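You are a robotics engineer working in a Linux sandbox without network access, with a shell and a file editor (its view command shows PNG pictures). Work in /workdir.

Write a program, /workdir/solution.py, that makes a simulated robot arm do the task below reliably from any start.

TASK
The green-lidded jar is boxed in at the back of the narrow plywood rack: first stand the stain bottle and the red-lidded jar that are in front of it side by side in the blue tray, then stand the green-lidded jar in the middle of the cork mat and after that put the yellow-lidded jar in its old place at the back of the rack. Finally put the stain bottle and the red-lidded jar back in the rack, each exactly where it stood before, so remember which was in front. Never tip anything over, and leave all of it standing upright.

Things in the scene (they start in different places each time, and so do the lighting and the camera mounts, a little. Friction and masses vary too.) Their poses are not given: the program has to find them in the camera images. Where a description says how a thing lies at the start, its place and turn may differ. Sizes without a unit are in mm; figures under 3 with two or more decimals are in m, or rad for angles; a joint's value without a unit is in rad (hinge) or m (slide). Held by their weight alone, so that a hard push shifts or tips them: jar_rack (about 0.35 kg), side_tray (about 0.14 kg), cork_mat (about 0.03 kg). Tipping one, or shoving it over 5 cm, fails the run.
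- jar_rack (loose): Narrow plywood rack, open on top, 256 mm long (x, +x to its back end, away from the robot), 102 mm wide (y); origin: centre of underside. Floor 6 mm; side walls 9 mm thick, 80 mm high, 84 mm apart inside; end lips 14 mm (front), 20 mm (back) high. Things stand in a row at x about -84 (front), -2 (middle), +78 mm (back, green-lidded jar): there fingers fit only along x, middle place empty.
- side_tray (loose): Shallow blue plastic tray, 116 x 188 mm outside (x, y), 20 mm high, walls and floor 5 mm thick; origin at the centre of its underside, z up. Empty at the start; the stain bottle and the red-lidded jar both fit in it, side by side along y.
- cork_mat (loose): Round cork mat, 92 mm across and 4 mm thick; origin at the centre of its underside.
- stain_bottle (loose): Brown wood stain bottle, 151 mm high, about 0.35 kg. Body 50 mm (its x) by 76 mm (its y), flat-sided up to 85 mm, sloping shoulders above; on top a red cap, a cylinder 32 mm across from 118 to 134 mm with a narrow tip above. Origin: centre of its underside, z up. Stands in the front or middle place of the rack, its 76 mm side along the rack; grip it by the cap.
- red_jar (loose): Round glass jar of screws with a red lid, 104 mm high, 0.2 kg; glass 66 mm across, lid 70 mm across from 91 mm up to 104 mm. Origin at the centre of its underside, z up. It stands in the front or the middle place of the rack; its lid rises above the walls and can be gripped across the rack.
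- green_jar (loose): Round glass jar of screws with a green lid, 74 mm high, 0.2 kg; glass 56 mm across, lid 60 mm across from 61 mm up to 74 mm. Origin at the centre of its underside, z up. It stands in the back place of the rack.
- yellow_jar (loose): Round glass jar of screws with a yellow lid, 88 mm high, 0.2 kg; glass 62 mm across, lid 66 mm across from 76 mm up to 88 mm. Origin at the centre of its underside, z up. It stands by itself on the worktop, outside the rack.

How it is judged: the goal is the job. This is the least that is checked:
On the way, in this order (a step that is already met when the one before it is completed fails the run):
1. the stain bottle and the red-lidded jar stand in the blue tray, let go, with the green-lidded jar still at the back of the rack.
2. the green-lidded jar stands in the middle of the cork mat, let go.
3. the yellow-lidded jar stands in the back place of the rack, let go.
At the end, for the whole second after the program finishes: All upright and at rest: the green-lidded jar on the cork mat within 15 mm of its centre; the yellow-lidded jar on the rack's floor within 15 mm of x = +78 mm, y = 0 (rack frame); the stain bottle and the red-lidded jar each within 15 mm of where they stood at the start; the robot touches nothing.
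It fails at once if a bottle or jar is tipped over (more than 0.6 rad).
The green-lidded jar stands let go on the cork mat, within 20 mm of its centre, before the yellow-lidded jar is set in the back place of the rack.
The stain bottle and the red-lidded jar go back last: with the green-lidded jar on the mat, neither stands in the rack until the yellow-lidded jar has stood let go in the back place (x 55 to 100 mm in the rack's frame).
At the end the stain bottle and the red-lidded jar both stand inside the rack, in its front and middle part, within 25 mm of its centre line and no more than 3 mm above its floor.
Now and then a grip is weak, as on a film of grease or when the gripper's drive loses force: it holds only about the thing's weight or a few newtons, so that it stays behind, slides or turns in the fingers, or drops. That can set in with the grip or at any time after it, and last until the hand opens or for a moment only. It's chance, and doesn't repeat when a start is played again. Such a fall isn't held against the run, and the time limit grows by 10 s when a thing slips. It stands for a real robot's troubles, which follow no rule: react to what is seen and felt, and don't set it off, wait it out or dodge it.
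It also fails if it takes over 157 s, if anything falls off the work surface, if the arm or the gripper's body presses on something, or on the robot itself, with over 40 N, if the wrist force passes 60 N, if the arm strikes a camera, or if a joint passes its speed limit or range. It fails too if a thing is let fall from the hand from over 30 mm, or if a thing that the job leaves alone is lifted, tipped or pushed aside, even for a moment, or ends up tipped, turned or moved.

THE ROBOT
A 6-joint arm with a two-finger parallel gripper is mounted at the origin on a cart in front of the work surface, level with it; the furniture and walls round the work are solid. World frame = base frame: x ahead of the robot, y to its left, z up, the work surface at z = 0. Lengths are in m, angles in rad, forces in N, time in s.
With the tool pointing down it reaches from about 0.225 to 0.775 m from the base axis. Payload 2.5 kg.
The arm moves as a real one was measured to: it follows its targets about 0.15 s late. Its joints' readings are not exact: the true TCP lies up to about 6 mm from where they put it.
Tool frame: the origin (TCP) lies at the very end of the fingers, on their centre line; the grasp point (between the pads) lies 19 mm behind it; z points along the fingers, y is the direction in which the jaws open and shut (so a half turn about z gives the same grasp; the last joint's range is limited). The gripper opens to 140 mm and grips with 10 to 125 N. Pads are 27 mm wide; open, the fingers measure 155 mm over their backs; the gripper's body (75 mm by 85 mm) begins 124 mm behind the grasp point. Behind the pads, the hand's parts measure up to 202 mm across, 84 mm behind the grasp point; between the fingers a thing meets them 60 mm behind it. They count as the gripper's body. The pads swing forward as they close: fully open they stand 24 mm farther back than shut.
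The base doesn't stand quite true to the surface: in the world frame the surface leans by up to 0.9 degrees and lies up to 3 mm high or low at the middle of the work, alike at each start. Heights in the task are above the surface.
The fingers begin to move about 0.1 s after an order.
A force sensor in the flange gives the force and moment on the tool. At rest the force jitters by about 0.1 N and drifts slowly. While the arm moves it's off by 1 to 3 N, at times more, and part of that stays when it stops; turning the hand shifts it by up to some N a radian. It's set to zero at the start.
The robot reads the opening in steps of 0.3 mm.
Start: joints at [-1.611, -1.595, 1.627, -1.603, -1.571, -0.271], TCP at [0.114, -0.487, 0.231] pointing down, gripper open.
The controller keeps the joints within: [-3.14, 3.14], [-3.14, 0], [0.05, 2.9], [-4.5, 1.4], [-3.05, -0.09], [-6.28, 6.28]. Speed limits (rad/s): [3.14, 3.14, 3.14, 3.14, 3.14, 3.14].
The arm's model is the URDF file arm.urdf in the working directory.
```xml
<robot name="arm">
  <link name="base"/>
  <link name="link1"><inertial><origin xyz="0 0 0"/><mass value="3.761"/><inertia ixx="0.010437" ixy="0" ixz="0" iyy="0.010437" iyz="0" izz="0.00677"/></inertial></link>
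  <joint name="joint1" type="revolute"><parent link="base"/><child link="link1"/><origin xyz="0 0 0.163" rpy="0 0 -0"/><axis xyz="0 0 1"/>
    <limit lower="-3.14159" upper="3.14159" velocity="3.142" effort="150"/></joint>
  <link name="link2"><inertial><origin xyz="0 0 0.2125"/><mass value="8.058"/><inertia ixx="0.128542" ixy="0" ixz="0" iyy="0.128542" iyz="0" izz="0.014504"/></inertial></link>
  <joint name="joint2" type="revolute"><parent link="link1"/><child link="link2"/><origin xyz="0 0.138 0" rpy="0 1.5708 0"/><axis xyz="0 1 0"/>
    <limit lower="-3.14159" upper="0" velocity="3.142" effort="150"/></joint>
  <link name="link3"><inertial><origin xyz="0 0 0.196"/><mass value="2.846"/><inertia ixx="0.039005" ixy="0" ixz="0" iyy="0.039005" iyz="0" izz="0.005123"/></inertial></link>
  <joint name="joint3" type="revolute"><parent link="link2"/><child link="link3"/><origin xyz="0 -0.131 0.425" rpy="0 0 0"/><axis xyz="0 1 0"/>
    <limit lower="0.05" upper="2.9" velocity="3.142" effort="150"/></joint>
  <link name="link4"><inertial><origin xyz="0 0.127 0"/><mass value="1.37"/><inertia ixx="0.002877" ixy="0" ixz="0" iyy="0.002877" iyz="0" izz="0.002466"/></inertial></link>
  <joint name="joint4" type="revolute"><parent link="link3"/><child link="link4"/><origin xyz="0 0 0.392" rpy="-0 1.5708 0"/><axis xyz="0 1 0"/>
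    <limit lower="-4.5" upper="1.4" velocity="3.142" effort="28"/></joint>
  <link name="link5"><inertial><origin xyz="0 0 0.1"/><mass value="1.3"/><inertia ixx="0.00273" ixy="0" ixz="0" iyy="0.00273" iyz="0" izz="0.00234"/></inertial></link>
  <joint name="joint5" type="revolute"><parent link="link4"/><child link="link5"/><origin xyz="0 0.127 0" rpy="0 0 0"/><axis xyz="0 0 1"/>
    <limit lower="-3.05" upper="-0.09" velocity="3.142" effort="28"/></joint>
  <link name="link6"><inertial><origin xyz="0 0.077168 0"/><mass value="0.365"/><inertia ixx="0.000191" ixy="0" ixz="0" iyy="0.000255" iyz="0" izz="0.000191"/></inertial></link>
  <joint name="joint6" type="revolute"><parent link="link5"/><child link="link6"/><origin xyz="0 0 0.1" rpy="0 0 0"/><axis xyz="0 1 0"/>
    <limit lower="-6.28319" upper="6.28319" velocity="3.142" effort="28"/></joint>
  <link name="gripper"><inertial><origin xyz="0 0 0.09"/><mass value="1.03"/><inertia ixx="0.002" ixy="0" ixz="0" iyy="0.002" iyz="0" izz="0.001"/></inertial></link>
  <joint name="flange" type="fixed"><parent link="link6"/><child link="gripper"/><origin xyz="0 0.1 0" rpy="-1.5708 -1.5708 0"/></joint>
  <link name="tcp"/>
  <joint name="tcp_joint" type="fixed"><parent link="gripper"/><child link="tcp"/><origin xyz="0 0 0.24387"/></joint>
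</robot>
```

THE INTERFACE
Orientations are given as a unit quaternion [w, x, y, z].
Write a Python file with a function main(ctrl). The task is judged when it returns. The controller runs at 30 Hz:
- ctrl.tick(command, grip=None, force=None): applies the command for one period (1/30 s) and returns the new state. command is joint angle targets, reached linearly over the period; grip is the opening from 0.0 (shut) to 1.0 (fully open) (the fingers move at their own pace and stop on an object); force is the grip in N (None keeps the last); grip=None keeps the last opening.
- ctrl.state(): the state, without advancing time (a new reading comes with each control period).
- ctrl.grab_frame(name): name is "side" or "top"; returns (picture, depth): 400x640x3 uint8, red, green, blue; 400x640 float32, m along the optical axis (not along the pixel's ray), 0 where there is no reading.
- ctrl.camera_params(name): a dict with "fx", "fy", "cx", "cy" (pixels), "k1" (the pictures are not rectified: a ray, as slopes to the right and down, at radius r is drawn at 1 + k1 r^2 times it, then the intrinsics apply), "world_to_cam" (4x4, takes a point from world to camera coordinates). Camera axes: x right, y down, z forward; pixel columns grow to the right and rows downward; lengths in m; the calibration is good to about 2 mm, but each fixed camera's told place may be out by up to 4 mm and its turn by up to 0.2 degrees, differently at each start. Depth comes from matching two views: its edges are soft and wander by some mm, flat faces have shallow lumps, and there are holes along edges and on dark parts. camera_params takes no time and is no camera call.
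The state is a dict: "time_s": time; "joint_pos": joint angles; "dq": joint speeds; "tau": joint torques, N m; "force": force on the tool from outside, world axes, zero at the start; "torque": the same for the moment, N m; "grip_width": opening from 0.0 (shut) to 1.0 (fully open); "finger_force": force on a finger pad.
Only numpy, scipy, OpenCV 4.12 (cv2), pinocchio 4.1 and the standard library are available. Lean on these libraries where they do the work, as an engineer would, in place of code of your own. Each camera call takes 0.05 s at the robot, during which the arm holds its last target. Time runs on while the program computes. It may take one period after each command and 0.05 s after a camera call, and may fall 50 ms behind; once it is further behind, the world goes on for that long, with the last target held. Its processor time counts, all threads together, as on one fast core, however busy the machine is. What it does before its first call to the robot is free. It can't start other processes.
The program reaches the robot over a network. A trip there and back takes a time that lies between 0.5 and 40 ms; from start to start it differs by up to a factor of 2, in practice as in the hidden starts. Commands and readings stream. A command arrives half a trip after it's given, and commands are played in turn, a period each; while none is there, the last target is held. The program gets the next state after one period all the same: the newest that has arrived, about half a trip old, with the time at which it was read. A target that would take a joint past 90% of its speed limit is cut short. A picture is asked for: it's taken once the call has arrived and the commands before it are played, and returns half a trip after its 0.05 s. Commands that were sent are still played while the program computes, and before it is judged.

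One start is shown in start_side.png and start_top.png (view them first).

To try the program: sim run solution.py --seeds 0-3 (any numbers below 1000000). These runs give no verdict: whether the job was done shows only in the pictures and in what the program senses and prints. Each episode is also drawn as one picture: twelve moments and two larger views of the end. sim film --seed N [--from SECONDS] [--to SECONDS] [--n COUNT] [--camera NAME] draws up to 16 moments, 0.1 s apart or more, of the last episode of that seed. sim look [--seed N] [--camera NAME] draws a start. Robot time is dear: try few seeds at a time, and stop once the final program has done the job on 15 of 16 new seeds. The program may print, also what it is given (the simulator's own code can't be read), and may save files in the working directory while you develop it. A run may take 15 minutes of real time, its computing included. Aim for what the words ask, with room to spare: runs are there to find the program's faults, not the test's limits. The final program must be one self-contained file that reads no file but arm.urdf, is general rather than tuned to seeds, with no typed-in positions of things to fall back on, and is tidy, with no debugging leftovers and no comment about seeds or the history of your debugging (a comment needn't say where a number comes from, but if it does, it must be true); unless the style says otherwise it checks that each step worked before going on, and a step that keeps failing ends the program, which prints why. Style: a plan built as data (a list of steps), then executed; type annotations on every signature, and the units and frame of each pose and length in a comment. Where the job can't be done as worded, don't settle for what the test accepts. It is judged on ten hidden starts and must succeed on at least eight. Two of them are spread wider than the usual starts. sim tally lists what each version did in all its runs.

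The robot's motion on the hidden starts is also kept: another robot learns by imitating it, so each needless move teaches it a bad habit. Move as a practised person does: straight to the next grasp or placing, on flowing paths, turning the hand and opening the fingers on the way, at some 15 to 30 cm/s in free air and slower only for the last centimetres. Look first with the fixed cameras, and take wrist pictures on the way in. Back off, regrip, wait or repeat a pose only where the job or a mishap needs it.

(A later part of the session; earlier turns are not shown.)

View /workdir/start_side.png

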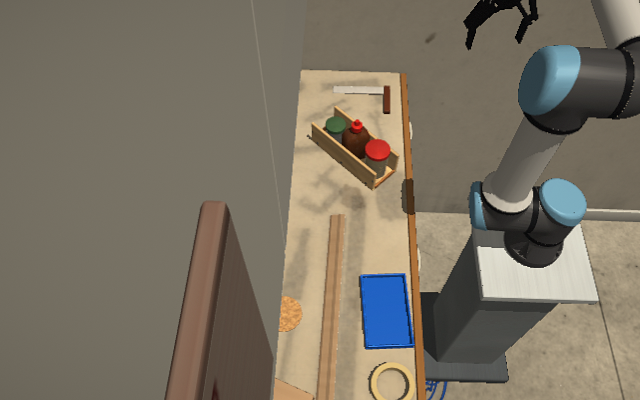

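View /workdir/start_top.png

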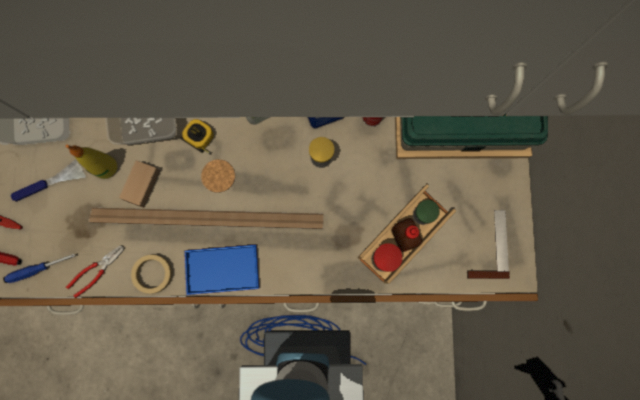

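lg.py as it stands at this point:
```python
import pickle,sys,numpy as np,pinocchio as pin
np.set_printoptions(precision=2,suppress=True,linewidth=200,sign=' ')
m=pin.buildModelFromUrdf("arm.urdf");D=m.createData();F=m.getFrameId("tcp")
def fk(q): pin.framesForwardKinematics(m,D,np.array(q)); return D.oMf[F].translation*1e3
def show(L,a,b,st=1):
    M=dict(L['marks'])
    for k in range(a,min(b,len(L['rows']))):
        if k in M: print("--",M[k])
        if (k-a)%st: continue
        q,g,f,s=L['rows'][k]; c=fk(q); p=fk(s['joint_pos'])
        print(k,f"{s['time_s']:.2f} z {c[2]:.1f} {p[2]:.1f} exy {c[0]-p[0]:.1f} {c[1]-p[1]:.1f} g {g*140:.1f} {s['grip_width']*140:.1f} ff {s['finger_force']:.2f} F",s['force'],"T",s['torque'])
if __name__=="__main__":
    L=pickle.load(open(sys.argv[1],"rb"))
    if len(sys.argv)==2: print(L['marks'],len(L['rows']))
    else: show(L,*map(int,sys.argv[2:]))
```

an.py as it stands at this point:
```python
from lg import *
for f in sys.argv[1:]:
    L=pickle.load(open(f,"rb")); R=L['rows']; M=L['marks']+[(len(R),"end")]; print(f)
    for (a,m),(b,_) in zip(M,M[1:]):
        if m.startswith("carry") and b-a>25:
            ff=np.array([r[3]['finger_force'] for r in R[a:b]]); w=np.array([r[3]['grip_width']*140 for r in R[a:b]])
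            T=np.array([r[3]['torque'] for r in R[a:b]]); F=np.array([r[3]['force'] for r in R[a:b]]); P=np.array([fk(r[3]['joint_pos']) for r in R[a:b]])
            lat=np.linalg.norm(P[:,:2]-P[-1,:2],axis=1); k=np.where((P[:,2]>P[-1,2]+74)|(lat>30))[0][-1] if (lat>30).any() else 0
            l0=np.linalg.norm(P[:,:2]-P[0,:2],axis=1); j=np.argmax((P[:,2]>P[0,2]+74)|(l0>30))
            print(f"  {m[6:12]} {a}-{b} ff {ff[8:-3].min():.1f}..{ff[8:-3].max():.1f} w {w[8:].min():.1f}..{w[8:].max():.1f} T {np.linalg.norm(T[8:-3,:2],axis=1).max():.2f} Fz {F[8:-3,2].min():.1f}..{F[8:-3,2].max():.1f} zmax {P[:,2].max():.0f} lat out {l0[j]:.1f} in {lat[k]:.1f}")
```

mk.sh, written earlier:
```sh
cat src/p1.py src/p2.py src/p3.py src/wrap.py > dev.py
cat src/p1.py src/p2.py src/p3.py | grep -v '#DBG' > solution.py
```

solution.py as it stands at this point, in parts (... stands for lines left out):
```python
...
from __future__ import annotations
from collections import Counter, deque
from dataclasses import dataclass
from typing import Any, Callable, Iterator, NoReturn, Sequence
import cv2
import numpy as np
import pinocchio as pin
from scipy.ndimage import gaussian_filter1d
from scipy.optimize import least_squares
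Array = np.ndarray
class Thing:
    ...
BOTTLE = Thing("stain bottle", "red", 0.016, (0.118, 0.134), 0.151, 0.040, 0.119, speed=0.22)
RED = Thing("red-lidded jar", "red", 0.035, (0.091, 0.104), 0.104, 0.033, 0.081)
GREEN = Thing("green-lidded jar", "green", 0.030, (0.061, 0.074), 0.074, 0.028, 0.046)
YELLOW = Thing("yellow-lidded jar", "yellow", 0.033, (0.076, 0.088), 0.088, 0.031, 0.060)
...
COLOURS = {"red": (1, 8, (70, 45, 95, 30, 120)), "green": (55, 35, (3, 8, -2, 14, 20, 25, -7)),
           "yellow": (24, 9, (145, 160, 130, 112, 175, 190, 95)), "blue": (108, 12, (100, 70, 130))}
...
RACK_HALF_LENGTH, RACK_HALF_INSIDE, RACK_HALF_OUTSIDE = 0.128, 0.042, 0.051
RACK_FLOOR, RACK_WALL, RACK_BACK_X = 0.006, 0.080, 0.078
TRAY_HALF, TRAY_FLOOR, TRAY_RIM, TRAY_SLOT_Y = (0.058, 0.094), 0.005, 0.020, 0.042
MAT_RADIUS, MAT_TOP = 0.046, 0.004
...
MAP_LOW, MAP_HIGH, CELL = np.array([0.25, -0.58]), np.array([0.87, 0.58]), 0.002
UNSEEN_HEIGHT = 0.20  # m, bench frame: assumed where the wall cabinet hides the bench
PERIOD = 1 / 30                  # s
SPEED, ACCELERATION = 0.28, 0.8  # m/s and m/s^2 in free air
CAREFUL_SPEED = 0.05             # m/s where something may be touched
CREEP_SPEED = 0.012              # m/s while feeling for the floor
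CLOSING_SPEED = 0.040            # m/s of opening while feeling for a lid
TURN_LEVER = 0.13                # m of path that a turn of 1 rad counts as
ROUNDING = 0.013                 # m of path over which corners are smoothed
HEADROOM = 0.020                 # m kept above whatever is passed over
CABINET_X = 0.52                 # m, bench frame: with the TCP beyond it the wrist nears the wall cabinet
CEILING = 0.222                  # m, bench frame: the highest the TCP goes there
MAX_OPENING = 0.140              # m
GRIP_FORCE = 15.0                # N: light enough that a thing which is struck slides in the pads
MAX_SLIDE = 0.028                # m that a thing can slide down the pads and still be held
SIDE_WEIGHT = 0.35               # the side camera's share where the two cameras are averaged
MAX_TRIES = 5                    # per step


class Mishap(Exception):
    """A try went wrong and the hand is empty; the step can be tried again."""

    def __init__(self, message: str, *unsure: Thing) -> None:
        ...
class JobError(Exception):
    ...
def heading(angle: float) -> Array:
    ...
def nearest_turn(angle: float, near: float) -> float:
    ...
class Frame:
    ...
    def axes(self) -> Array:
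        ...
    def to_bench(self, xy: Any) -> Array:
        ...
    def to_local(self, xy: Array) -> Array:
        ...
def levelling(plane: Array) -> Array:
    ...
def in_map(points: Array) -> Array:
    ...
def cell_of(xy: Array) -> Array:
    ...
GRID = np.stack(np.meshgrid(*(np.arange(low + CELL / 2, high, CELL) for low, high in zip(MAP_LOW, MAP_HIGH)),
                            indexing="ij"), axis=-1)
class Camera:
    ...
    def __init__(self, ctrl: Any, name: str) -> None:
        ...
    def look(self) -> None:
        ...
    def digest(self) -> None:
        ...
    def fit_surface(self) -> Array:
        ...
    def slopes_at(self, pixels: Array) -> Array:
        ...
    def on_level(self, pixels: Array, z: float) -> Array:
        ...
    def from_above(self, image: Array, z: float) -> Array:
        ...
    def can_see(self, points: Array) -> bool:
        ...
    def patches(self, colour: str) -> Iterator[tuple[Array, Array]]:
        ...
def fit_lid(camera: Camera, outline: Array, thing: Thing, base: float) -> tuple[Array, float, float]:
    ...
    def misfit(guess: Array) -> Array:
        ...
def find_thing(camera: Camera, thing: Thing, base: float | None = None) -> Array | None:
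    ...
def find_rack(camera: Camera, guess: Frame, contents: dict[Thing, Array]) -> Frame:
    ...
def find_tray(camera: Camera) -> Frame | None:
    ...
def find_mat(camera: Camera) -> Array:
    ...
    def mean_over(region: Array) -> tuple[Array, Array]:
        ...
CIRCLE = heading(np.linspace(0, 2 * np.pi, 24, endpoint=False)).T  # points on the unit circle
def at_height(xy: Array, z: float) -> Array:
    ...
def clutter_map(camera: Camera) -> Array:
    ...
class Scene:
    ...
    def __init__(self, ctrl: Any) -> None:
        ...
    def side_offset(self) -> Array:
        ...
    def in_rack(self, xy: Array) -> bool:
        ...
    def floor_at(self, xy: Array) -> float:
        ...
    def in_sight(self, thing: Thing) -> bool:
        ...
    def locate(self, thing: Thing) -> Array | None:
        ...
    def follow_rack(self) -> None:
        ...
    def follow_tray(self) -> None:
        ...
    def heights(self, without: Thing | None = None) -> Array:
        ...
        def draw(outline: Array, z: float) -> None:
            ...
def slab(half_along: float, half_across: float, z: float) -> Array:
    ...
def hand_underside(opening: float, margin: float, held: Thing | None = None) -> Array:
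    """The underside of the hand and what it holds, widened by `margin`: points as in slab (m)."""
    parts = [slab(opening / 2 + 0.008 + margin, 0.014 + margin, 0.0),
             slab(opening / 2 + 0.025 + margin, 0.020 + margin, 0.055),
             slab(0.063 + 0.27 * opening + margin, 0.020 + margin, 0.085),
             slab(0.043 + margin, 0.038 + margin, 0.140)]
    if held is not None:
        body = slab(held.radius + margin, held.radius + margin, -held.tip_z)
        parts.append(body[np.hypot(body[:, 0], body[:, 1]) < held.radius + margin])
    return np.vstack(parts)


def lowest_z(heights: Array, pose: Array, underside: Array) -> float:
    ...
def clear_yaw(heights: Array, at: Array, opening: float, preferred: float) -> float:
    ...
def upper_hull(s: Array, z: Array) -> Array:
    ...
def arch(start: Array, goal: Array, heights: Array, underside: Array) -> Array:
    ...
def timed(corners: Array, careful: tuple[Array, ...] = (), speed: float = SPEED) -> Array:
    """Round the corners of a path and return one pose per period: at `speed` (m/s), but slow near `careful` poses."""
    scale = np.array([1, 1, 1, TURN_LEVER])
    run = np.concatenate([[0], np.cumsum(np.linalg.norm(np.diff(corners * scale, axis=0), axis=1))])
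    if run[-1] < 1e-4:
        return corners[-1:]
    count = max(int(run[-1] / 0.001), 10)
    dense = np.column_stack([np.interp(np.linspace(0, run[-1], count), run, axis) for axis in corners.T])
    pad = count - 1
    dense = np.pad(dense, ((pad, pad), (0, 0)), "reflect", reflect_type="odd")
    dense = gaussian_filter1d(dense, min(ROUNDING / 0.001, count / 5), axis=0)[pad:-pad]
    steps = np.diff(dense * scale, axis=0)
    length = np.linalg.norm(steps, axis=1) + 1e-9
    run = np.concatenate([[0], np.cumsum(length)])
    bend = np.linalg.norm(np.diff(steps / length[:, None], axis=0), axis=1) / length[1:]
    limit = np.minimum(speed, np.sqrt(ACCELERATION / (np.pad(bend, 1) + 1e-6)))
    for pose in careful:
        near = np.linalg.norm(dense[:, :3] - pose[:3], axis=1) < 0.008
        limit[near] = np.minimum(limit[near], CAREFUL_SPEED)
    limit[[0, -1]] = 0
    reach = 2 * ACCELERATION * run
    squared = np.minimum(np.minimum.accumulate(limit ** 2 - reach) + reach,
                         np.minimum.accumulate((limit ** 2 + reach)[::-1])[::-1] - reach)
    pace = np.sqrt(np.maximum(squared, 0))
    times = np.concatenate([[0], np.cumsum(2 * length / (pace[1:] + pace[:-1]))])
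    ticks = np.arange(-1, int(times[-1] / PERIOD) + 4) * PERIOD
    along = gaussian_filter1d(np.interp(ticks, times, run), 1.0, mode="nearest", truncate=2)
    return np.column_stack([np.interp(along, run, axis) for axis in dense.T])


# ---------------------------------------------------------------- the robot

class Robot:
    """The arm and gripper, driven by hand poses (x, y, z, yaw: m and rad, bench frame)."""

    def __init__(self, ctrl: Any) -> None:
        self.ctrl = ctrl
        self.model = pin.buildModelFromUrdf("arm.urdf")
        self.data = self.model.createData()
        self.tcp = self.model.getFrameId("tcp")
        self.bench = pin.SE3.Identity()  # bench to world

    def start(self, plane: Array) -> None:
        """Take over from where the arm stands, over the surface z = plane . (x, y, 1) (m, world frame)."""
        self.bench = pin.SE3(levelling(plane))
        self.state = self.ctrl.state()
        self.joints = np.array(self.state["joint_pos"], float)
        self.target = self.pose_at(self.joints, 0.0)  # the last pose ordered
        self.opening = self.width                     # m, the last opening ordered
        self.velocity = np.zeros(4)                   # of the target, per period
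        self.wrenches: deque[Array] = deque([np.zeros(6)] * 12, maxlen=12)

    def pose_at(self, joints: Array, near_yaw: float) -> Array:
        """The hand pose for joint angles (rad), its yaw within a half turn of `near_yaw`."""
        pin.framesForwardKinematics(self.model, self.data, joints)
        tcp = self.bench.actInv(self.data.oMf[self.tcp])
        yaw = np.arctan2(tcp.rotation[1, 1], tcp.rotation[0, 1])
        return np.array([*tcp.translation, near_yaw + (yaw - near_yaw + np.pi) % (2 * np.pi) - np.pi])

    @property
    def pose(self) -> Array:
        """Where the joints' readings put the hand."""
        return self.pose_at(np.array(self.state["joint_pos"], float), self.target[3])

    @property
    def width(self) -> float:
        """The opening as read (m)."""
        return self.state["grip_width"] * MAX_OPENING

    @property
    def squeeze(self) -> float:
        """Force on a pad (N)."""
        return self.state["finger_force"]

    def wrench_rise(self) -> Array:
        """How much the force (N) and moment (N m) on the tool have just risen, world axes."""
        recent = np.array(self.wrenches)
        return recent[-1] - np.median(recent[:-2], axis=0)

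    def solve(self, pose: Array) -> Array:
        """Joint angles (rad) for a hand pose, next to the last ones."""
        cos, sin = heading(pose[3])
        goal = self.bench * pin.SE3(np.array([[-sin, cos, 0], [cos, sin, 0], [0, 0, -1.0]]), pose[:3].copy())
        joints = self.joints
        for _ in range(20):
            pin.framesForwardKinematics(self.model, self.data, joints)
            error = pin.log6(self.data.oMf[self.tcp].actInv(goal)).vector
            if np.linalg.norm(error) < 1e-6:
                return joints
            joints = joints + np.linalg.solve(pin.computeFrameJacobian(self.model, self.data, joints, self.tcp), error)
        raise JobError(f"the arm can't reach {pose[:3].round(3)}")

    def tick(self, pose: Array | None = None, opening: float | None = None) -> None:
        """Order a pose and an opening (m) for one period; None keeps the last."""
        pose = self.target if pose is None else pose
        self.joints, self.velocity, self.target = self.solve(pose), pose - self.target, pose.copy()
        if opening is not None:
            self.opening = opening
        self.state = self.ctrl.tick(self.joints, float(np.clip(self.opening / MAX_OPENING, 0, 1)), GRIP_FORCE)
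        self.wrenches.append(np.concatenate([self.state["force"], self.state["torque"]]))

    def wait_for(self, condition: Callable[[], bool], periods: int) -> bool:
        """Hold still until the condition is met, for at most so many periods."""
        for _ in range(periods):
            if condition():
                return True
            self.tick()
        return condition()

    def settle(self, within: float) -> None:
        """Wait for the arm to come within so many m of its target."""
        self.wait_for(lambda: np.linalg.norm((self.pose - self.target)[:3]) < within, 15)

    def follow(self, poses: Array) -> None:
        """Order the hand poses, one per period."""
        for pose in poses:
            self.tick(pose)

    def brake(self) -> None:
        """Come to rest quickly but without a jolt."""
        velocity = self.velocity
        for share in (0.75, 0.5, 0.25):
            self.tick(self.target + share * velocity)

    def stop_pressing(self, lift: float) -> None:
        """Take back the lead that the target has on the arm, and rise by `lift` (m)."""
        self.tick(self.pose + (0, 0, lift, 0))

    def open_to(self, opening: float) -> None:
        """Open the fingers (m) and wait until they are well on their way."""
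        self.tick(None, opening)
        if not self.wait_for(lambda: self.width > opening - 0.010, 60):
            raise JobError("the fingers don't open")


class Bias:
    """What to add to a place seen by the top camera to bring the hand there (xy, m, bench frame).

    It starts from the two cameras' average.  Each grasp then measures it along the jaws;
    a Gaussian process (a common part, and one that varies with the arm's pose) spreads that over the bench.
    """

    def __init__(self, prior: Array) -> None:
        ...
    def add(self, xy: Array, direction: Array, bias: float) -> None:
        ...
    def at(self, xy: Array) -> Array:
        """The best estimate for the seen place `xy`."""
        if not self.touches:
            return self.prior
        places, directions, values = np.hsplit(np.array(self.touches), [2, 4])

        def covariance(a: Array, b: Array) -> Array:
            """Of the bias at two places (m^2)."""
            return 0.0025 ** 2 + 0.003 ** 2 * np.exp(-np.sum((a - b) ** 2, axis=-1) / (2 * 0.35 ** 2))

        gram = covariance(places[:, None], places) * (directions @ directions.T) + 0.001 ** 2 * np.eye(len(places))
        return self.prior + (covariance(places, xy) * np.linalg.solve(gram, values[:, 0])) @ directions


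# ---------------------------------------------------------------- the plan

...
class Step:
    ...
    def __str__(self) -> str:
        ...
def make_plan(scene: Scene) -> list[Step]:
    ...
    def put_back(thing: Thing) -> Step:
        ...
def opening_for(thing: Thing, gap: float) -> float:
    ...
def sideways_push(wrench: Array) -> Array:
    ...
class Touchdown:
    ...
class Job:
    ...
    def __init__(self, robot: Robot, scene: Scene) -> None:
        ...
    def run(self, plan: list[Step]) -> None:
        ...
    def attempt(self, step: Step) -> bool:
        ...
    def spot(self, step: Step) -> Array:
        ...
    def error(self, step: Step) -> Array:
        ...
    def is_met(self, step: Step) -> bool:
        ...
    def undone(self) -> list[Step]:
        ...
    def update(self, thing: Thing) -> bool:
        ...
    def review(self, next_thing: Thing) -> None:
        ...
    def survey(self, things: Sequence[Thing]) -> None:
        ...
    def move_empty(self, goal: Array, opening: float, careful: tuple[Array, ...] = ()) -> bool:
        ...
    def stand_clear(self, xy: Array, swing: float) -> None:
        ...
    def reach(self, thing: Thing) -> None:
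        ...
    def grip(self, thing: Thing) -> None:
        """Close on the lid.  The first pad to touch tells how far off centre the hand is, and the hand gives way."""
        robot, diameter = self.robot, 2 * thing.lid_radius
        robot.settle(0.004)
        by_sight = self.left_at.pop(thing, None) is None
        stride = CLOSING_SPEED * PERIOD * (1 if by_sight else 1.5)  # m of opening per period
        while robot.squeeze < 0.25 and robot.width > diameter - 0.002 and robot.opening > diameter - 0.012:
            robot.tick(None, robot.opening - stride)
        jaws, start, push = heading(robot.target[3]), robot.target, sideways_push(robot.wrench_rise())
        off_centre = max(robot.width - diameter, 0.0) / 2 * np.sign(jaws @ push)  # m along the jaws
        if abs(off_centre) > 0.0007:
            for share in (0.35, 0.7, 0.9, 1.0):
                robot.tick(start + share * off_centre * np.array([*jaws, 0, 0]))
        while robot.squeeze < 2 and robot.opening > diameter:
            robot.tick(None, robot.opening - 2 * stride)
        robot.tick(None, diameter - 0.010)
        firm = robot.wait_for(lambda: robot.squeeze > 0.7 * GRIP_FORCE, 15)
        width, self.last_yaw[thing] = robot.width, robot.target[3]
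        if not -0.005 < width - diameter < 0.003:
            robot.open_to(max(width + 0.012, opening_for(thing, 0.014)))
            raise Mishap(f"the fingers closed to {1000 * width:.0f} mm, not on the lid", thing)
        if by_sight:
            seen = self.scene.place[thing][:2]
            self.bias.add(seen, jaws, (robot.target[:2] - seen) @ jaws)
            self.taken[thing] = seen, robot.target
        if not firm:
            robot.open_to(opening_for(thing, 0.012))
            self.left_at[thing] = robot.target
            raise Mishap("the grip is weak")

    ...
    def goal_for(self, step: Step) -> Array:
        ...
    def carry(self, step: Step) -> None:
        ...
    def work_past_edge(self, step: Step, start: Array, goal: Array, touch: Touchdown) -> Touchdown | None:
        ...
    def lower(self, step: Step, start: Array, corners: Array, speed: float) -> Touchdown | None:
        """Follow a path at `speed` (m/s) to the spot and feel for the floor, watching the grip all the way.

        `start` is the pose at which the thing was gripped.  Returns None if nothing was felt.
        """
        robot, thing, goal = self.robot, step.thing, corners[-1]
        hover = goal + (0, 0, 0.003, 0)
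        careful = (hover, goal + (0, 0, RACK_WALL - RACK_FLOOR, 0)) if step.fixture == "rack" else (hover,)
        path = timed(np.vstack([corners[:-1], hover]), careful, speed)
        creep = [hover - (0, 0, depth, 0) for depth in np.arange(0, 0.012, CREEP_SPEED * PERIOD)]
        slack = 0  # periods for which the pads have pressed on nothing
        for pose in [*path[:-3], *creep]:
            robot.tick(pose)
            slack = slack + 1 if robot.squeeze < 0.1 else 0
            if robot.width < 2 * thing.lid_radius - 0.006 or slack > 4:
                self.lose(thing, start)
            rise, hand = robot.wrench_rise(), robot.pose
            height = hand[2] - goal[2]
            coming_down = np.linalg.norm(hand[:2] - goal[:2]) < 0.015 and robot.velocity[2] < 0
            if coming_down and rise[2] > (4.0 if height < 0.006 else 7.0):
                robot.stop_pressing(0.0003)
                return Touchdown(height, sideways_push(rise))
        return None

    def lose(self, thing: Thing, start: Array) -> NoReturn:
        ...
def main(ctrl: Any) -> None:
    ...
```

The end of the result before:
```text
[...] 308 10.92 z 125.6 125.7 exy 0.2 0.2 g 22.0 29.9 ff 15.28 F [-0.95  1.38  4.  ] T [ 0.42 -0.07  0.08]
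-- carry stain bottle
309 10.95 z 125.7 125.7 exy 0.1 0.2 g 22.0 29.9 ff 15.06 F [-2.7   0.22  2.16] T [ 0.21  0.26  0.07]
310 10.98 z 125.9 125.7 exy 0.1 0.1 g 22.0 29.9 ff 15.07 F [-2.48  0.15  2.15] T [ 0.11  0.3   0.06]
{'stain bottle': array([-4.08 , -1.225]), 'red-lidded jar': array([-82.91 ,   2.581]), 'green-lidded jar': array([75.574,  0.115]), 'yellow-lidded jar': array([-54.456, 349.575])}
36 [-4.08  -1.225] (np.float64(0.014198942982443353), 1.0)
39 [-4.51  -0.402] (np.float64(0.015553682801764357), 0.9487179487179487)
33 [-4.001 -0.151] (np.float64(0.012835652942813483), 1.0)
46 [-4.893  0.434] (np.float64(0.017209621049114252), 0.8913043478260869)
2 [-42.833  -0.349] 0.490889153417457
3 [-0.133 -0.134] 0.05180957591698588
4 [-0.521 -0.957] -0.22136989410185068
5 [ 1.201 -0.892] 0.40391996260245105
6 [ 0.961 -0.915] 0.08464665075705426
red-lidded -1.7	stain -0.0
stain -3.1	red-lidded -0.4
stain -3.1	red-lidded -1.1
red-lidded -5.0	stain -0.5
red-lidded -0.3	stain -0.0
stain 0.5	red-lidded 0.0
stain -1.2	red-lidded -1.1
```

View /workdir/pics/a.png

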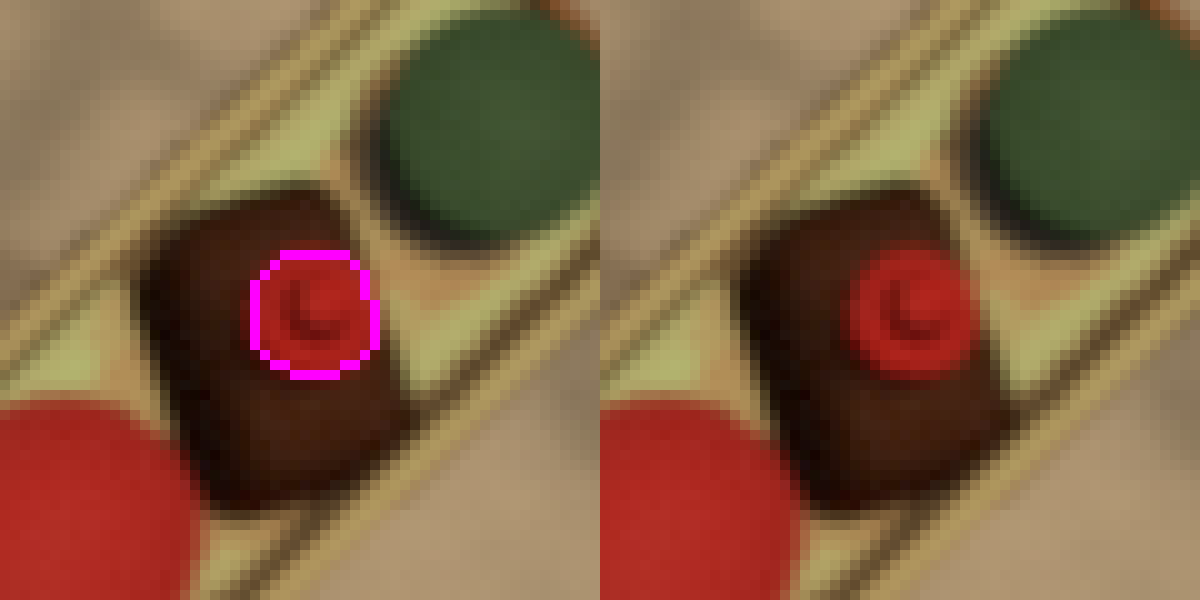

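```bash
cd /workdir; python3 - <<'E'
from lg import *
L=pickle.load(open("logs/330104.pkl","rb")); R=L['rows']; c=np.array([np.cos(np.radians(43)),np.sin(np.radians(43))]); o=fk(R[296][0])
p=np.array([-c[1],c[0]])
def pr(k):
    s=R[k][3]; P=fk(s['joint_pos']); T=s['torque']; print(k,f"z {P[2]:.1f} c {(P-o)[:2]@c:.1f} p {(P-o)[:2]@p:.1f} w {s['grip_width']*140:.1f} ff {s['finger_force']:.2f} Fz {s['force'][2]:.1f} Mc {np.array([-T[1],T[0]])@c:.2f} Mp {np.array([-T[1],T[0]])@p:.2f}")
for k in [*range(96,108),*range(309,332,2),*range(896,906),*range(990,1012,2),*range(1015,1092,6)]: pr(k)
E
```

```text
96 z 86.9 c 2.8 p 78.4 w 81.2 ff 0.21 Fz 1.4 Mc 0.21 Mp -0.00
97 z 86.9 c 2.8 p 78.4 w 79.8 ff 0.18 Fz 0.9 Mc 0.19 Mp -0.01
98 z 86.9 c 2.8 p 78.4 w 78.4 ff 0.21 Fz 1.0 Mc 0.19 Mp -0.02
99 z 86.9 c 2.8 p 78.4 w 77.3 ff 0.19 Fz 0.8 Mc 0.18 Mp -0.01
100 z 86.9 c 2.8 p 78.4 w 75.9 ff 0.25 Fz 1.2 Mc 0.21 Mp -0.02
101 z 86.9 c 2.9 p 78.4 w 74.5 ff 0.17 Fz 1.1 Mc 0.18 Mp -0.02
102 z 86.9 c 2.8 p 78.4 w 73.1 ff 0.29 Fz 1.2 Mc 0.23 Mp 0.01
103 z 86.9 c 2.9 p 78.4 w 71.7 ff 0.17 Fz 0.7 Mc 0.18 Mp -0.02
104 z 86.9 c 2.8 p 78.4 w 70.6 ff 0.25 Fz 1.3 Mc 0.20 Mp 0.02
105 z 86.9 c 2.9 p 78.4 w 69.5 ff 9.37 Fz 8.2 Mc 0.17 Mp 0.50
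106 z 87.1 c 3.0 p 78.3 w 69.2 ff 12.84 Fz 4.3 Mc -0.34 Mp 0.44
107 z 87.1 c 3.2 p 78.3 w 69.2 ff 12.97 Fz 4.0 Mc -0.48 Mp 0.32
309 z 125.7 c 4.0 p -0.1 w 29.9 ff 15.06 Fz 2.2 Mc -0.05 Mp 0.33
311 z 125.8 c 4.1 p -0.1 w 29.9 ff 15.05 Fz 1.9 Mc -0.20 Mp 0.25
313 z 125.8 c 4.1 p 0.0 w 29.9 ff 14.64 Fz -2.4 Mc -0.06 Mp -0.00
315 z 126.6 c 4.2 p 0.3 w 29.9 ff 14.67 Fz -4.8 Mc 0.02 Mp 0.00
317 z 129.6 c 4.2 p 0.5 w 29.9 ff 14.67 Fz -5.3 Mc -0.00 Mp -0.00
319 z 135.6 c 4.2 p 0.5 w 29.9 ff 14.67 Fz -4.9 Mc 0.01 Mp 0.01
321 z 144.7 c 4.2 p 0.5 w 29.9 ff 14.68 Fz -4.6 Mc 0.01 Mp -0.02
323 z 156.6 c 4.3 p 0.5 w 29.9 ff 14.69 Fz -3.1 Mc 0.01 Mp 0.00
325 z 170.0 c 4.3 p 0.4 w 29.9 ff 14.70 Fz -3.1 Mc 0.02 Mp -0.00
327 z 183.7 c 4.5 p 0.5 w 29.9 ff 14.71 Fz -3.0 Mc -0.00 Mp -0.06
329 z 196.0 c 4.9 p 1.2 w 29.9 ff 14.72 Fz -3.6 Mc -0.05 Mp -0.12
331 z 205.7 c 6.0 p 3.2 w 29.9 ff 14.72 Fz -3.6 Mc -0.07 Mp -0.16
896 z 121.5 c 166.7 p 283.3 w 44.6 ff 0.00 Fz 0.1 Mc 0.02 Mp 0.03
897 z 121.5 c 166.7 p 283.3 w 42.7 ff 0.00 Fz 0.3 Mc 0.04 Mp 0.02
898 z 121.5 c 166.7 p 283.3 w 40.7 ff 0.00 Fz 0.2 Mc 0.03 Mp 0.03
899 z 121.5 c 166.7 p 283.3 w 38.8 ff 0.00 Fz 0.2 Mc 0.03 Mp 0.02
900 z 121.5 c 166.7 p 283.3 w 36.8 ff 0.00 Fz 0.2 Mc 0.04 Mp 0.02
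901 z 121.5 c 166.7 p 283.3 w 34.6 ff 0.00 Fz 0.1 Mc 0.03 Mp 0.01
902 z 121.5 c 166.7 p 283.3 w 32.6 ff 0.00 Fz 0.2 Mc 0.03 Mp 0.02
903 z 121.5 c 166.7 p 283.4 w 30.7 ff 5.60 Fz 4.6 Mc -0.33 Mp 0.44
904 z 121.6 c 166.7 p 283.4 w 29.9 ff 15.02 Fz 5.7 Mc -0.54 Mp 0.66
905 z 121.6 c 166.7 p 283.4 w 29.9 ff 14.91 Fz 4.3 Mc -0.52 Mp 0.64
990 z 200.3 c 3.2 p 1.7 w 29.9 ff 14.69 Fz -3.9 Mc 0.02 Mp -0.04
992 z 196.9 c 3.0 p 1.3 w 29.9 ff 14.69 Fz -4.4 Mc 0.01 Mp -0.02
994 z 193.7 c 3.1 p 0.7 w 29.9 ff 15.32 Fz -3.5 Mc 0.43 Mp 0.05
996 z 190.4 c 3.1 p 1.2 w 29.9 ff 15.36 Fz -6.1 Mc 0.60 Mp 0.01
998 z 192.2 c 3.2 p 1.2 w 29.9 ff 15.33 Fz -3.0 Mc 0.43 Mp -0.00
1000 z 194.3 c 3.3 p 1.1 w 29.9 ff 15.27 Fz -4.2 Mc 0.30 Mp -0.01
1002 z 196.1 c 3.4 p 1.1 w 29.9 ff 15.18 Fz -3.2 Mc 0.15 Mp 0.01
1004 z 197.8 c 3.7 p 1.1 w 29.9 ff 15.11 Fz -3.2 Mc -0.01 Mp 0.01
1006 z 198.8 c 4.2 p 1.0 w 29.9 ff 15.12 Fz -3.6 Mc 0.02 Mp 0.00
1008 z 198.3 c 4.7 p 0.9 w 29.9 ff 15.11 Fz -3.5 Mc 0.03 Mp -0.00
1010 z 197.0 c 5.1 p 0.9 w 29.9 ff 15.11 Fz -3.6 Mc 0.03 Mp 0.02
1015 z 192.4 c 5.5 p 0.9 w 29.9 ff 15.11 Fz -3.4 Mc 0.04 Mp 0.01
1021 z 186.5 c 5.7 p 0.8 w 29.9 ff 15.10 Fz -4.3 Mc 0.03 Mp -0.00
1027 z 180.5 c 5.7 p 0.7 w 29.9 ff 15.10 Fz -3.4 Mc 0.02 Mp 0.01
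1033 z 174.5 c 5.7 p 0.7 w 29.9 ff 15.10 Fz -4.0 Mc 0.02 Mp 0.01
1039 z 168.5 c 5.7 p 0.6 w 29.9 ff 15.10 Fz -3.9 Mc 0.02 Mp -0.01
1045 z 162.5 c 5.7 p 0.6 w 29.9 ff 15.10 Fz -2.8 Mc 0.03 Mp 0.03
1051 z 156.5 c 5.7 p 0.5 w 29.9 ff 15.10 Fz -3.2 Mc 0.05 Mp 0.03
1057 z 150.5 c 5.7 p 0.4 w 29.9 ff 15.10 Fz -3.5 Mc 0.06 Mp 0.02
1063 z 144.5 c 5.7 p 0.4 w 29.9 ff 15.10 Fz -2.6 Mc 0.04 Mp 0.03
1069 z 138.5 c 5.7 p 0.3 w 29.9 ff 15.10 Fz -3.0 Mc 0.03 Mp 0.03
1075 z 132.5 c 5.6 p 0.3 w 29.9 ff 15.10 Fz -3.6 Mc 0.02 Mp 0.01
1081 z 128.4 c 5.6 p 0.3 w 29.9 ff 15.10 Fz -3.4 Mc 0.03 Mp 0.01
1087 z 125.8 c 5.6 p 0.2 w 29.9 ff 15.10 Fz -3.8 Mc 0.03 Mp 0.02
```

```bash
cd /workdir; python3 - <<'E'
s=open('src/p3.py').read()
s=s.replace("while robot.squeeze < 0.25 and","while robot.squeeze < TOUCH_FORCE and").replace("if robot.squeeze < 0.1 else","if robot.squeeze < TOUCH_FORCE else")
s=s.replace('''            return 0.0025 ** 2 + 0.003 ** 2 * np.exp(-np.sum((a - b) ** 2, axis=-1) / (2 * 0.35 ** 2))
''','''            squared = np.sum((a - b) ** 2, axis=-1)
            return sum(size ** 2 * np.exp(-squared / (2 * reach ** 2)) for size, reach in self.PARTS)
''').replace("0.001 ** 2 * np.eye(len(places))","0.0005 ** 2 * np.eye(len(places))")
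s=s.replace('''    a Gaussian process (a common part, and one that varies with the arm's pose) spreads that over the bench.
    """
''','''    a Gaussian process spreads that over the bench.
    """

    # Size and reach (m) of its parts: the camera's mount, the arm's readings, the fit of a single lid.
    PARTS = ((0.0025, np.inf), (0.003, 0.35), (0.001, 0.02))
''')
open('src/p3.py','w').write(s)
s=open('src/p1.py').read()
s=s.replace("MAX_SLIDE = 0.028                # m that a thing can slide down the pads and still be held\n","TOUCH_FORCE = 0.1                # N on a pad that counts as touching\nMAX_SLIDE = 0.028                # m that a thing can slide down the pads and still be held\n")
open('src/p1.py','w').write(s)
s=open('src/p2.py').read()
s=s.replace('''        body = slab(held.radius + margin, held.radius + margin, -held.tip_z)
''','''        # A weak grip lets it slide until the top of its lid is at the fingertips; part of the headroom covers that.
        bottom = min(-held.tip_z, 0.7 * HEADROOM - held.lid_z[1])
        body = slab(held.radius + margin, held.radius + margin, bottom)
''')
open('src/p2.py','w').write(s)
E
sh mk.sh; awk 'length>120' solution.py; sim run dev.py --seeds 210,208 > out.txt; grep -v "\. seen" out.txt; python3 an.py $(grep -o "logs/.*pkl" out.txt)
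```

```text
seed 210: ran (45.61 s, 0.38 s of it while the program computed)
  peaks (forces smoothed over 0.04 s; joint_speed as a share of its limit): {'wrist_N': 18.37, 'joint_speed': 0.47}
  printed:
      . front red-lidded jar rack [ 479.9 -233.9] -47 Y [699.9  43.1] mat [629. 149.]
      . touch red-lidded jar True -5.6 bias [0.6 3. ] prior [0.6 3. ] yaw -137 w 68.9 ff 14.8
      . set red-lidded jar 0.8 t 7.1
      . touch stain bottle True -0.9 bias [4.4 6.5] prior [0.6 3. ] yaw -137 w 29.9 ff 14.6
      . set stain bottle 0.8 t 14.5
      . touch green-lidded jar True 0.0 bias [4.7 6.7] prior [0.6 3. ] yaw -227 w 59.1 ff 14.9
      . set green-lidded jar 0.8 t 21.6
      . touch yellow-lidded jar True 2.3 bias [3.8 5.9] prior [0.6 3. ] yaw -227 w 65.0 ff 14.9
      . set yellow-lidded jar -0.4 t 27.9
      . touch stain bottle False 0.0 bias [3. 7.] prior [0.6 3. ] yaw -186 w 29.9 ff 15.0
      . set stain bottle -0.1 t 35.3
      . touch red-lidded jar False 0.0 bias [2.6 6.8] prior [0.6 3. ] yaw -186 w 68.9 ff 14.9
      . set red-lidded jar -0.2 t 42.3
    done; seen standing this far from their spots: green-lidded jar 6 mm, yellow-lidded jar 3 mm, stain bottle 0 mm, red-lidded jar 1 mm
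    log logs/1600882.pkl
seed 208: ran (47.64 s, 0.37 s of it while the program computed)
  peaks (forces smoothed over 0.04 s; joint_speed as a share of its limit): {'wrist_N': 16.8, 'joint_speed': 0.36}
  printed:
      . front red-lidded jar rack [ 518.7 -329.2] -49 Y [615.7  41. ] mat [675. 155.]
      . touch red-lidded jar True 0.0 bias [ 2.8 -2.5] prior [ 2.8 -2.5] yaw -139 w 69.2 ff 14.9
      . set red-lidded jar -0.1 t 7.1
      . touch stain bottle True -3.4 bias [ 2.8 -2.5] prior [ 2.8 -2.5] yaw -139 w 30.1 ff 14.7
      . set stain bottle -0.2 t 14.7
      . touch green-lidded jar True -0.0 bias [ 4.6 -1. ] prior [ 2.8 -2.5] yaw -229 w 59.1 ff 15.0
      . set green-lidded jar -0.6 t 22.7
      . touch yellow-lidded jar True 4.8 bias [ 3.2 -2.2] prior [ 2.8 -2.5] yaw -229 w 65.3 ff 12.1
      . set yellow-lidded jar 1.0 t 29.2
      . touch stain bottle False 0.0 bias [0.4 0.2] prior [ 2.8 -2.5] yaw -174 w 30.1 ff 15.1
      . set stain bottle 0.5 t 36.7
      . touch red-lidded jar False 0.0 bias [0.3 0.3] prior [ 2.8 -2.5] yaw -174 w 69.2 ff 15.0
      . set red-lidded jar 0.6 t 44.0
    done; seen standing this far from their spots: green-lidded jar 7 mm, yellow-lidded jar 2 mm, stain bottle 1 mm, red-lidded jar 3 mm
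    log logs/1540320.pkl
seed 208 drawn, picture: /workdir/pics/film_71_208.png
seed 210 drawn, picture: /workdir/pics/film_71_210.png
2 run
logs/1600882.pkl
  red-li 108-197 ff 15.8..15.8 w 68.9..68.9 T 0.27 Fz -4.9..0.3 zmax 189 lat out 1.3 in 33.4
  stain  311-417 ff 14.7..14.8 w 29.9..29.9 T 0.27 Fz -5.4..-0.1 zmax 244 lat out 2.3 in 0.4
  green- 529-627 ff 15.3..15.4 w 59.1..59.1 T 0.25 Fz -4.4..0.8 zmax 160 lat out 0.8 in 31.8
  yellow 710-814 ff 15.6..15.6 w 65.0..65.0 T 0.26 Fz -4.3..-0.4 zmax 174 lat out 31.7 in 1.0
  stain  917-1035 ff 14.7..14.7 w 29.9..29.9 T 0.27 Fz -6.0..-0.8 zmax 243 lat out 0.6 in 1.6
  red-li 1138-1242 ff 15.8..15.8 w 68.9..68.9 T 0.26 Fz -4.7..0.0 zmax 189 lat out 33.7 in 1.3
logs/1540320.pkl
  red-li 105-201 ff 15.8..15.8 w 68.9..68.9 T 0.27 Fz -5.9..0.3 zmax 185 lat out 1.3 in 30.4
  stain  324-426 ff 14.8..14.8 w 30.1..30.1 T 0.25 Fz -4.6..-0.4 zmax 216 lat out 2.7 in 32.7
  green- 547-663 ff 15.3..15.3 w 59.1..59.1 T 0.23 Fz -3.3..1.0 zmax 163 lat out 0.6 in 32.7
  yellow 747-855 ff 15.5..15.5 w 65.0..65.0 T 0.23 Fz -4.2..0.8 zmax 171 lat out 35.1 in 1.0
  stain  967-1077 ff 14.8..14.8 w 30.1..30.1 T 0.26 Fz -4.6..-0.4 zmax 216 lat out 31.3 in 1.6
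  red-li 1188-1294 ff 15.8..15.8 w 68.9..68.9 T 0.27 Fz -4.5..-0.2 zmax 185 lat out 30.0 in 1.2
```

```bash
cd /workdir; python3 lg.py logs/1540320.pkl 90 106 | cut -c1-120; python3 lg.py logs/1540320.pkl 308 324 | cut -c1-120; python3 - <<'E'
from lg import *
import glob
# first readings at each grasp, and the moment noise before touching
for f in sorted(glob.glob("logs/*"))[:60]:
    L=pickle.load(open(f,"rb")); R=L['rows']; out=[]
    for a,m in L['marks']:
        if m.startswith("grip") and len(out)<4:
            j=next((i for i in range(a,min(a+45,len(R))) if R[i][3]['finger_force']>0),None)
            if j: out.append(m[5]+" "+" ".join(f"{R[i][3]['finger_force']:.2f}" for i in range(j,j+4)))
    if out: print(f[5:12]," | ".join(out))
E
```

```text
90 3.47 z 83.1 83.1 exy -0.0 0.0 g 80.7 86.2 ff 0.00 F [ 1.15  0.32  0.07] T [ 0.01  0.02 -0.02]
91 3.50 z 83.1 83.1 exy 0.0 -0.0 g 79.3 84.8 ff 0.00 F [ 1.15  0.55  0.35] T [ 0.02  0.02 -0.01]
92 3.53 z 83.1 83.1 exy 0.0 -0.0 g 78.0 83.4 ff 0.00 F [ 1.26  0.42  0.22] T [ 0.02  0.01 -0.01]
93 3.57 z 83.1 83.1 exy 0.0 -0.0 g 76.7 82.0 ff 0.00 F [ 1.32  0.28  0.18] T [ 0.01  0.01 -0.01]
94 3.60 z 83.1 83.1 exy 0.0 -0.0 g 75.3 80.9 ff 0.00 F [ 1.26  0.34  0.27] T [ 0.02  0.02 -0.  ]
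95 3.63 z 83.1 83.1 exy 0.0 -0.0 g 74.0 79.5 ff 0.00 F [ 1.22  0.35  0.23] T [ 0.02  0.02 -0.01]
96 3.67 z 83.1 83.1 exy 0.0 -0.0 g 72.7 78.1 ff 0.00 F [ 1.29  0.36  0.13] T [ 0.01  0.02 -0.01]
97 3.70 z 83.1 83.1 exy 0.0 0.0 g 71.3 76.7 ff 0.00 F [ 1.02  0.17  0.28] T [ 0.01  0.02 -0.02]
98 3.73 z 83.1 83.1 exy -0.1 -0.0 g 70.0 75.6 ff 0.00 F [ 1.04  0.13  0.38] T [-0.02  0.02 -0.01]
99 3.77 z 83.1 83.1 exy -0.1 -0.0 g 68.7 74.2 ff 0.00 F [ 1.33  0.24  0.43] T [-0.01  0.02 -0.01]
100 3.80 z 83.1 83.1 exy -0.1 -0.0 g 67.3 72.8 ff 0.00 F [ 1.1   0.32  0.23] T [-0.    0.02 -0.  ]
101 3.83 z 83.1 83.2 exy -0.1 -0.0 g 66.0 71.4 ff 0.00 F [ 1.18  0.23  0.28] T [-0.    0.03 -0.01]
102 3.87 z 83.1 83.1 exy -0.1 -0.0 g 64.7 70.0 ff 0.00 F [ 1.27  0.17  0.14] T [-0.01  0.04  0.  ]
103 3.90 z 83.1 83.3 exy -0.1 0.1 g 63.3 69.2 ff 13.04 F [ 0.68  1.13  3.16] T [ 0.25  0.28 -0.01]
104 3.93 z 83.1 83.3 exy -0.1 0.1 g 60.0 69.2 ff 14.94 F [ 0.74  1.15  3.43] T [ 0.26  0.26 -0.  ]
-- carry red-lidded jar
105 3.97 z 83.1 83.3 exy -0.1 0.1 g 60.0 69.2 ff 14.94 F [ 0.69  0.93  3.25] T [ 0.25  0.25  0.01]
308 10.82 z 121.9 121.9 exy -0.0 -0.0 g 40.0 45.5 ff 0.00 F [ 1.    0.42  0.75] T [ 0.02  0.02 -0.01]
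309 10.85 z 121.9 121.9 exy -0.0 -0.0 g 38.7 44.1 ff 0.00 F [ 1.11  0.25  0.91] T [ 0.02  0.01 -0.01]
310 10.88 z 121.9 121.9 exy -0.0 -0.0 g 37.3 42.7 ff 0.00 F [ 1.28  0.27  0.85] T [ 0.02  0.01 -0.01]
311 10.92 z 121.9 121.9 exy -0.0 -0.0 g 36.0 41.6 ff 0.00 F [ 1.02  0.14  0.64] T [ 0.02  0.02 -0.01]
312 10.95 z 121.9 121.9 exy -0.0 -0.0 g 34.7 40.2 ff 0.00 F [ 1.11  0.16  0.8 ] T [ 0.03  0.02 -0.01]
313 10.98 z 121.9 121.9 exy -0.0 -0.0 g 33.3 38.8 ff 0.47 F [ 1.83  0.99  1.42] T [ 0.25 -0.22 -0.01]
314 11.02 z 121.9 121.9 exy 0.8 0.7 g 33.3 37.4 ff 0.54 F [ 2.04  0.99  1.45] T [ 0.27 -0.26 -0.  ]
315 11.05 z 121.9 121.9 exy 1.7 1.5 g 33.3 36.3 ff 0.55 F [ 2.02  0.78  1.49] T [ 0.28 -0.25 -0.01]
316 11.08 z 121.9 122.0 exy 2.1 1.8 g 33.3 34.9 ff 0.55 F [ 1.73  0.74  1.42] T [ 0.25 -0.24  0.  ]
317 11.12 z 121.9 122.0 exy 2.1 1.9 g 33.3 33.5 ff 0.52 F [ 1.2   0.39  1.63] T [ 0.19 -0.2   0.01]
318 11.15 z 121.9 121.9 exy 1.8 1.6 g 30.7 33.5 ff 0.27 F [ 1.33  0.81  0.32] T [ 0.09 -0.11 -0.02]
319 11.18 z 121.9 121.9 exy 1.4 1.2 g 22.0 33.5 ff 0.22 F [ 1.12  0.36  0.49] T [ 0.04 -0.15 -0.03]
320 11.22 z 121.9 121.9 exy 1.0 0.9 g 22.0 33.2 ff 0.24 F [ 1.57  0.81  0.13] T [ 0.04 -0.19 -0.01]
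321 11.25 z 121.9 121.9 exy 0.7 0.6 g 22.0 33.2 ff 0.00 F [ 1.05  0.39  0.34] T [ 0.03  0.   -0.01]
322 11.28 z 121.9 121.9 exy 0.4 0.4 g 22.0 31.0 ff 4.10 F [ 1.7   1.22  1.62] T [ 0.28 -0.28  0.  ]
323 11.32 z 121.9 122.0 exy 0.2 0.3 g 22.0 30.1 ff 14.66 F [-0.1   0.08  2.03] T [-0.01  0.29 -0.  ]
1540320 r 13.04 14.94 14.94 14.93 | s 0.47 0.54 0.55 0.55 | g 13.71 15.02 15.02 15.02 | y 0.14 0.00 0.07 0.00
1556317 r 0.25 10.08 19.97 20.14 | s 0.00 3.41 14.06 19.06 | g 0.13 0.03 0.05 0.04 | y 10.73 20.14 20.26 20.26
1600882 r 0.21 0.18 0.19 0.19 | s 0.57 1.92 2.53 12.45 | g 9.92 14.91 14.92 14.92 | y 0.38 0.03 0.31 0.05
1617710 s 0.94 1.27 10.60 20.36 | r 0.01 5.06 19.85 20.34 | g 1.00 0.94 1.05 0.98 | y 0.86 0.58 1.00 0.31
1651690 s 0.04 0.99 1.18 1.28 | r 0.46 0.55 4.63 19.37 | g 0.93 1.02 1.03 0.76 | y 0.11 1.03 0.30 1.09
1948318 s 0.00 0.54 0.57 0.61 | r 0.51 0.10 0.27 8.91 | g 0.18 0.00 0.00 9.42 | y 0.65 9.70 15.18 15.19
330104. r 0.21 0.18 0.21 0.19 | s 0.20 0.90 2.38 2.46 | g 9.94 14.92 14.92 14.92 | y 0.41 0.02 0.31 0.06
5271981 r 0.23 0.73 0.80 0.83 | s 0.09 3.71 14.50 19.49 | g 0.10 4.64 19.43 20.16 | g 0.93 1.17 0.98 0.81
5273632 r 0.10 9.80 14.89 14.93 | s 0.20 0.85 3.11 13.78 | g 0.00 0.04 0.01 0.03 | y 0.17 0.01 10.39 15.06
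5297400 r 0.25 0.00 0.00 0.00 | s 0.35 4.99 14.61 14.65 | g 0.13 0.16 13.50 14.98 | y 13.87 15.01 15.02 15.02
5324276 r 0.81 4.67 15.07 14.95 | s 0.00 0.91 1.06 7.97 | g 4.98 15.15 15.05 15.05 | y 0.83 0.97 0.61 0.64
5328123 r 0.65 0.13 0.31 0.31 | s 0.06 2.78 13.75 14.68 | g 0.01 0.01 0.02 0.01 | y 0.01 0.13 0.03 0.16
5692207 r 0.64 0.21 0.35 0.36 | r 9.77 19.93 20.11 20.12 | s 0.19 3.05 13.76 19.84
6323660 r 0.66 0.06 0.29 0.25 | r 0.00 9.01 19.60 19.80 | s 1.22 10.17 19.54 19.51 | s 0.35 0.48 9.80 19.53
7420496 s 0.00 1.66 2.29 2.24 | r 0.81 5.08 19.82 20.24 | g 0.66 1.09 0.92 0.64 | y 0.83 0.07 1.16 0.14
754395. s 0.00 0.54 0.57 0.61 | r 0.51 0.10 0.28 8.91 | g 0.18 0.00 0.00 9.42 | y 0.65 9.70 15.19 15.19
7632568 r 0.42 0.14 0.28 9.55 | s 0.53 2.99 13.43 19.90 | g 0.21 0.00 0.02 0.02 | y 0.01 0.10 0.02 0.12
7899955 s 0.02 0.33 0.27 0.26 | r 0.63 0.08 0.25 9.57 | g 0.02 0.00 10.16 14.97 | y 0.00 10.40 15.53 15.54
797640. r 0.48 1.10 1.12 5.06 | s 0.75 10.53 20.25 19.84 | g 1.12 1.23 1.28 1.20 | y 1.02 0.84 5.50 19.89
8730879 s 0.41 2.09 2.24 2.19 | r 0.91 5.07 19.82 20.24 | g 0.97 0.89 1.07 0.85 | y 1.10 0.30 1.22 0.21
8782367 s 0.76 1.54 1.63 1.60 | r 0.33 0.16 10.00 19.94 | g 0.38 0.01 0.02 0.08 | y 0.01 0.01 0.41 0.16
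8785481 s 0.55 0.57 0.61 0.63 | r 0.45 0.10 0.26 8.91 | g 0.00 9.42 19.85 20.03 | y 9.69 20.13 20.34 20.33
8902991 r 0.71 0.89 0.85 4.88 | s 0.01 1.16 10.21 20.29 | g 1.14 1.31 1.33 1.23 | y 0.00 1.15 0.47 1.24
921281. s 0.41 1.09 1.21 1.22 | r 0.77 4.98 19.76 20.31 | g 0.76 1.11 1.19 0.91 | y 0.71 0.00 5.35 19.93
9336354 r 0.98 0.95 1.03 0.73 | s 0.03 0.68 0.79 10.63 | g 0.56 0.83 5.43 19.73 | y 1.04 0.21 1.09 0.02
9400665 s 0.02 0.33 0.27 0.26 | r 0.63 0.08 0.25 9.57 | g 0.02 0.00 10.16 14.97 | y 0.00 10.39 15.55 15.57
9415540 r 0.94 0.92 1.00 0.92 | s 0.02 1.58 8.86 20.06 | g 0.08 0.92 5.09 19.83 | y 0.78 5.19 19.90 20.25
948779. s 0.76 1.13 1.25 1.30 | r 0.64 0.65 4.66 19.25 | g 1.05 1.24 4.87 19.68 | g 4.87 19.79 20.03 20.03
984250. r 0.00 0.80 0.54 0.95 | s 0.00 0.95 1.27 8.53 | g 0.80 1.22 1.34 1.13 | g 1.32 0.96 1.35 0.27
9965485 s 0.00 0.54 0.57 0.61 | r 0.51 0.10 0.28 8.91 | g 0.18 0.00 0.00 9.42 | y 0.65 9.70 15.19 15.19
```

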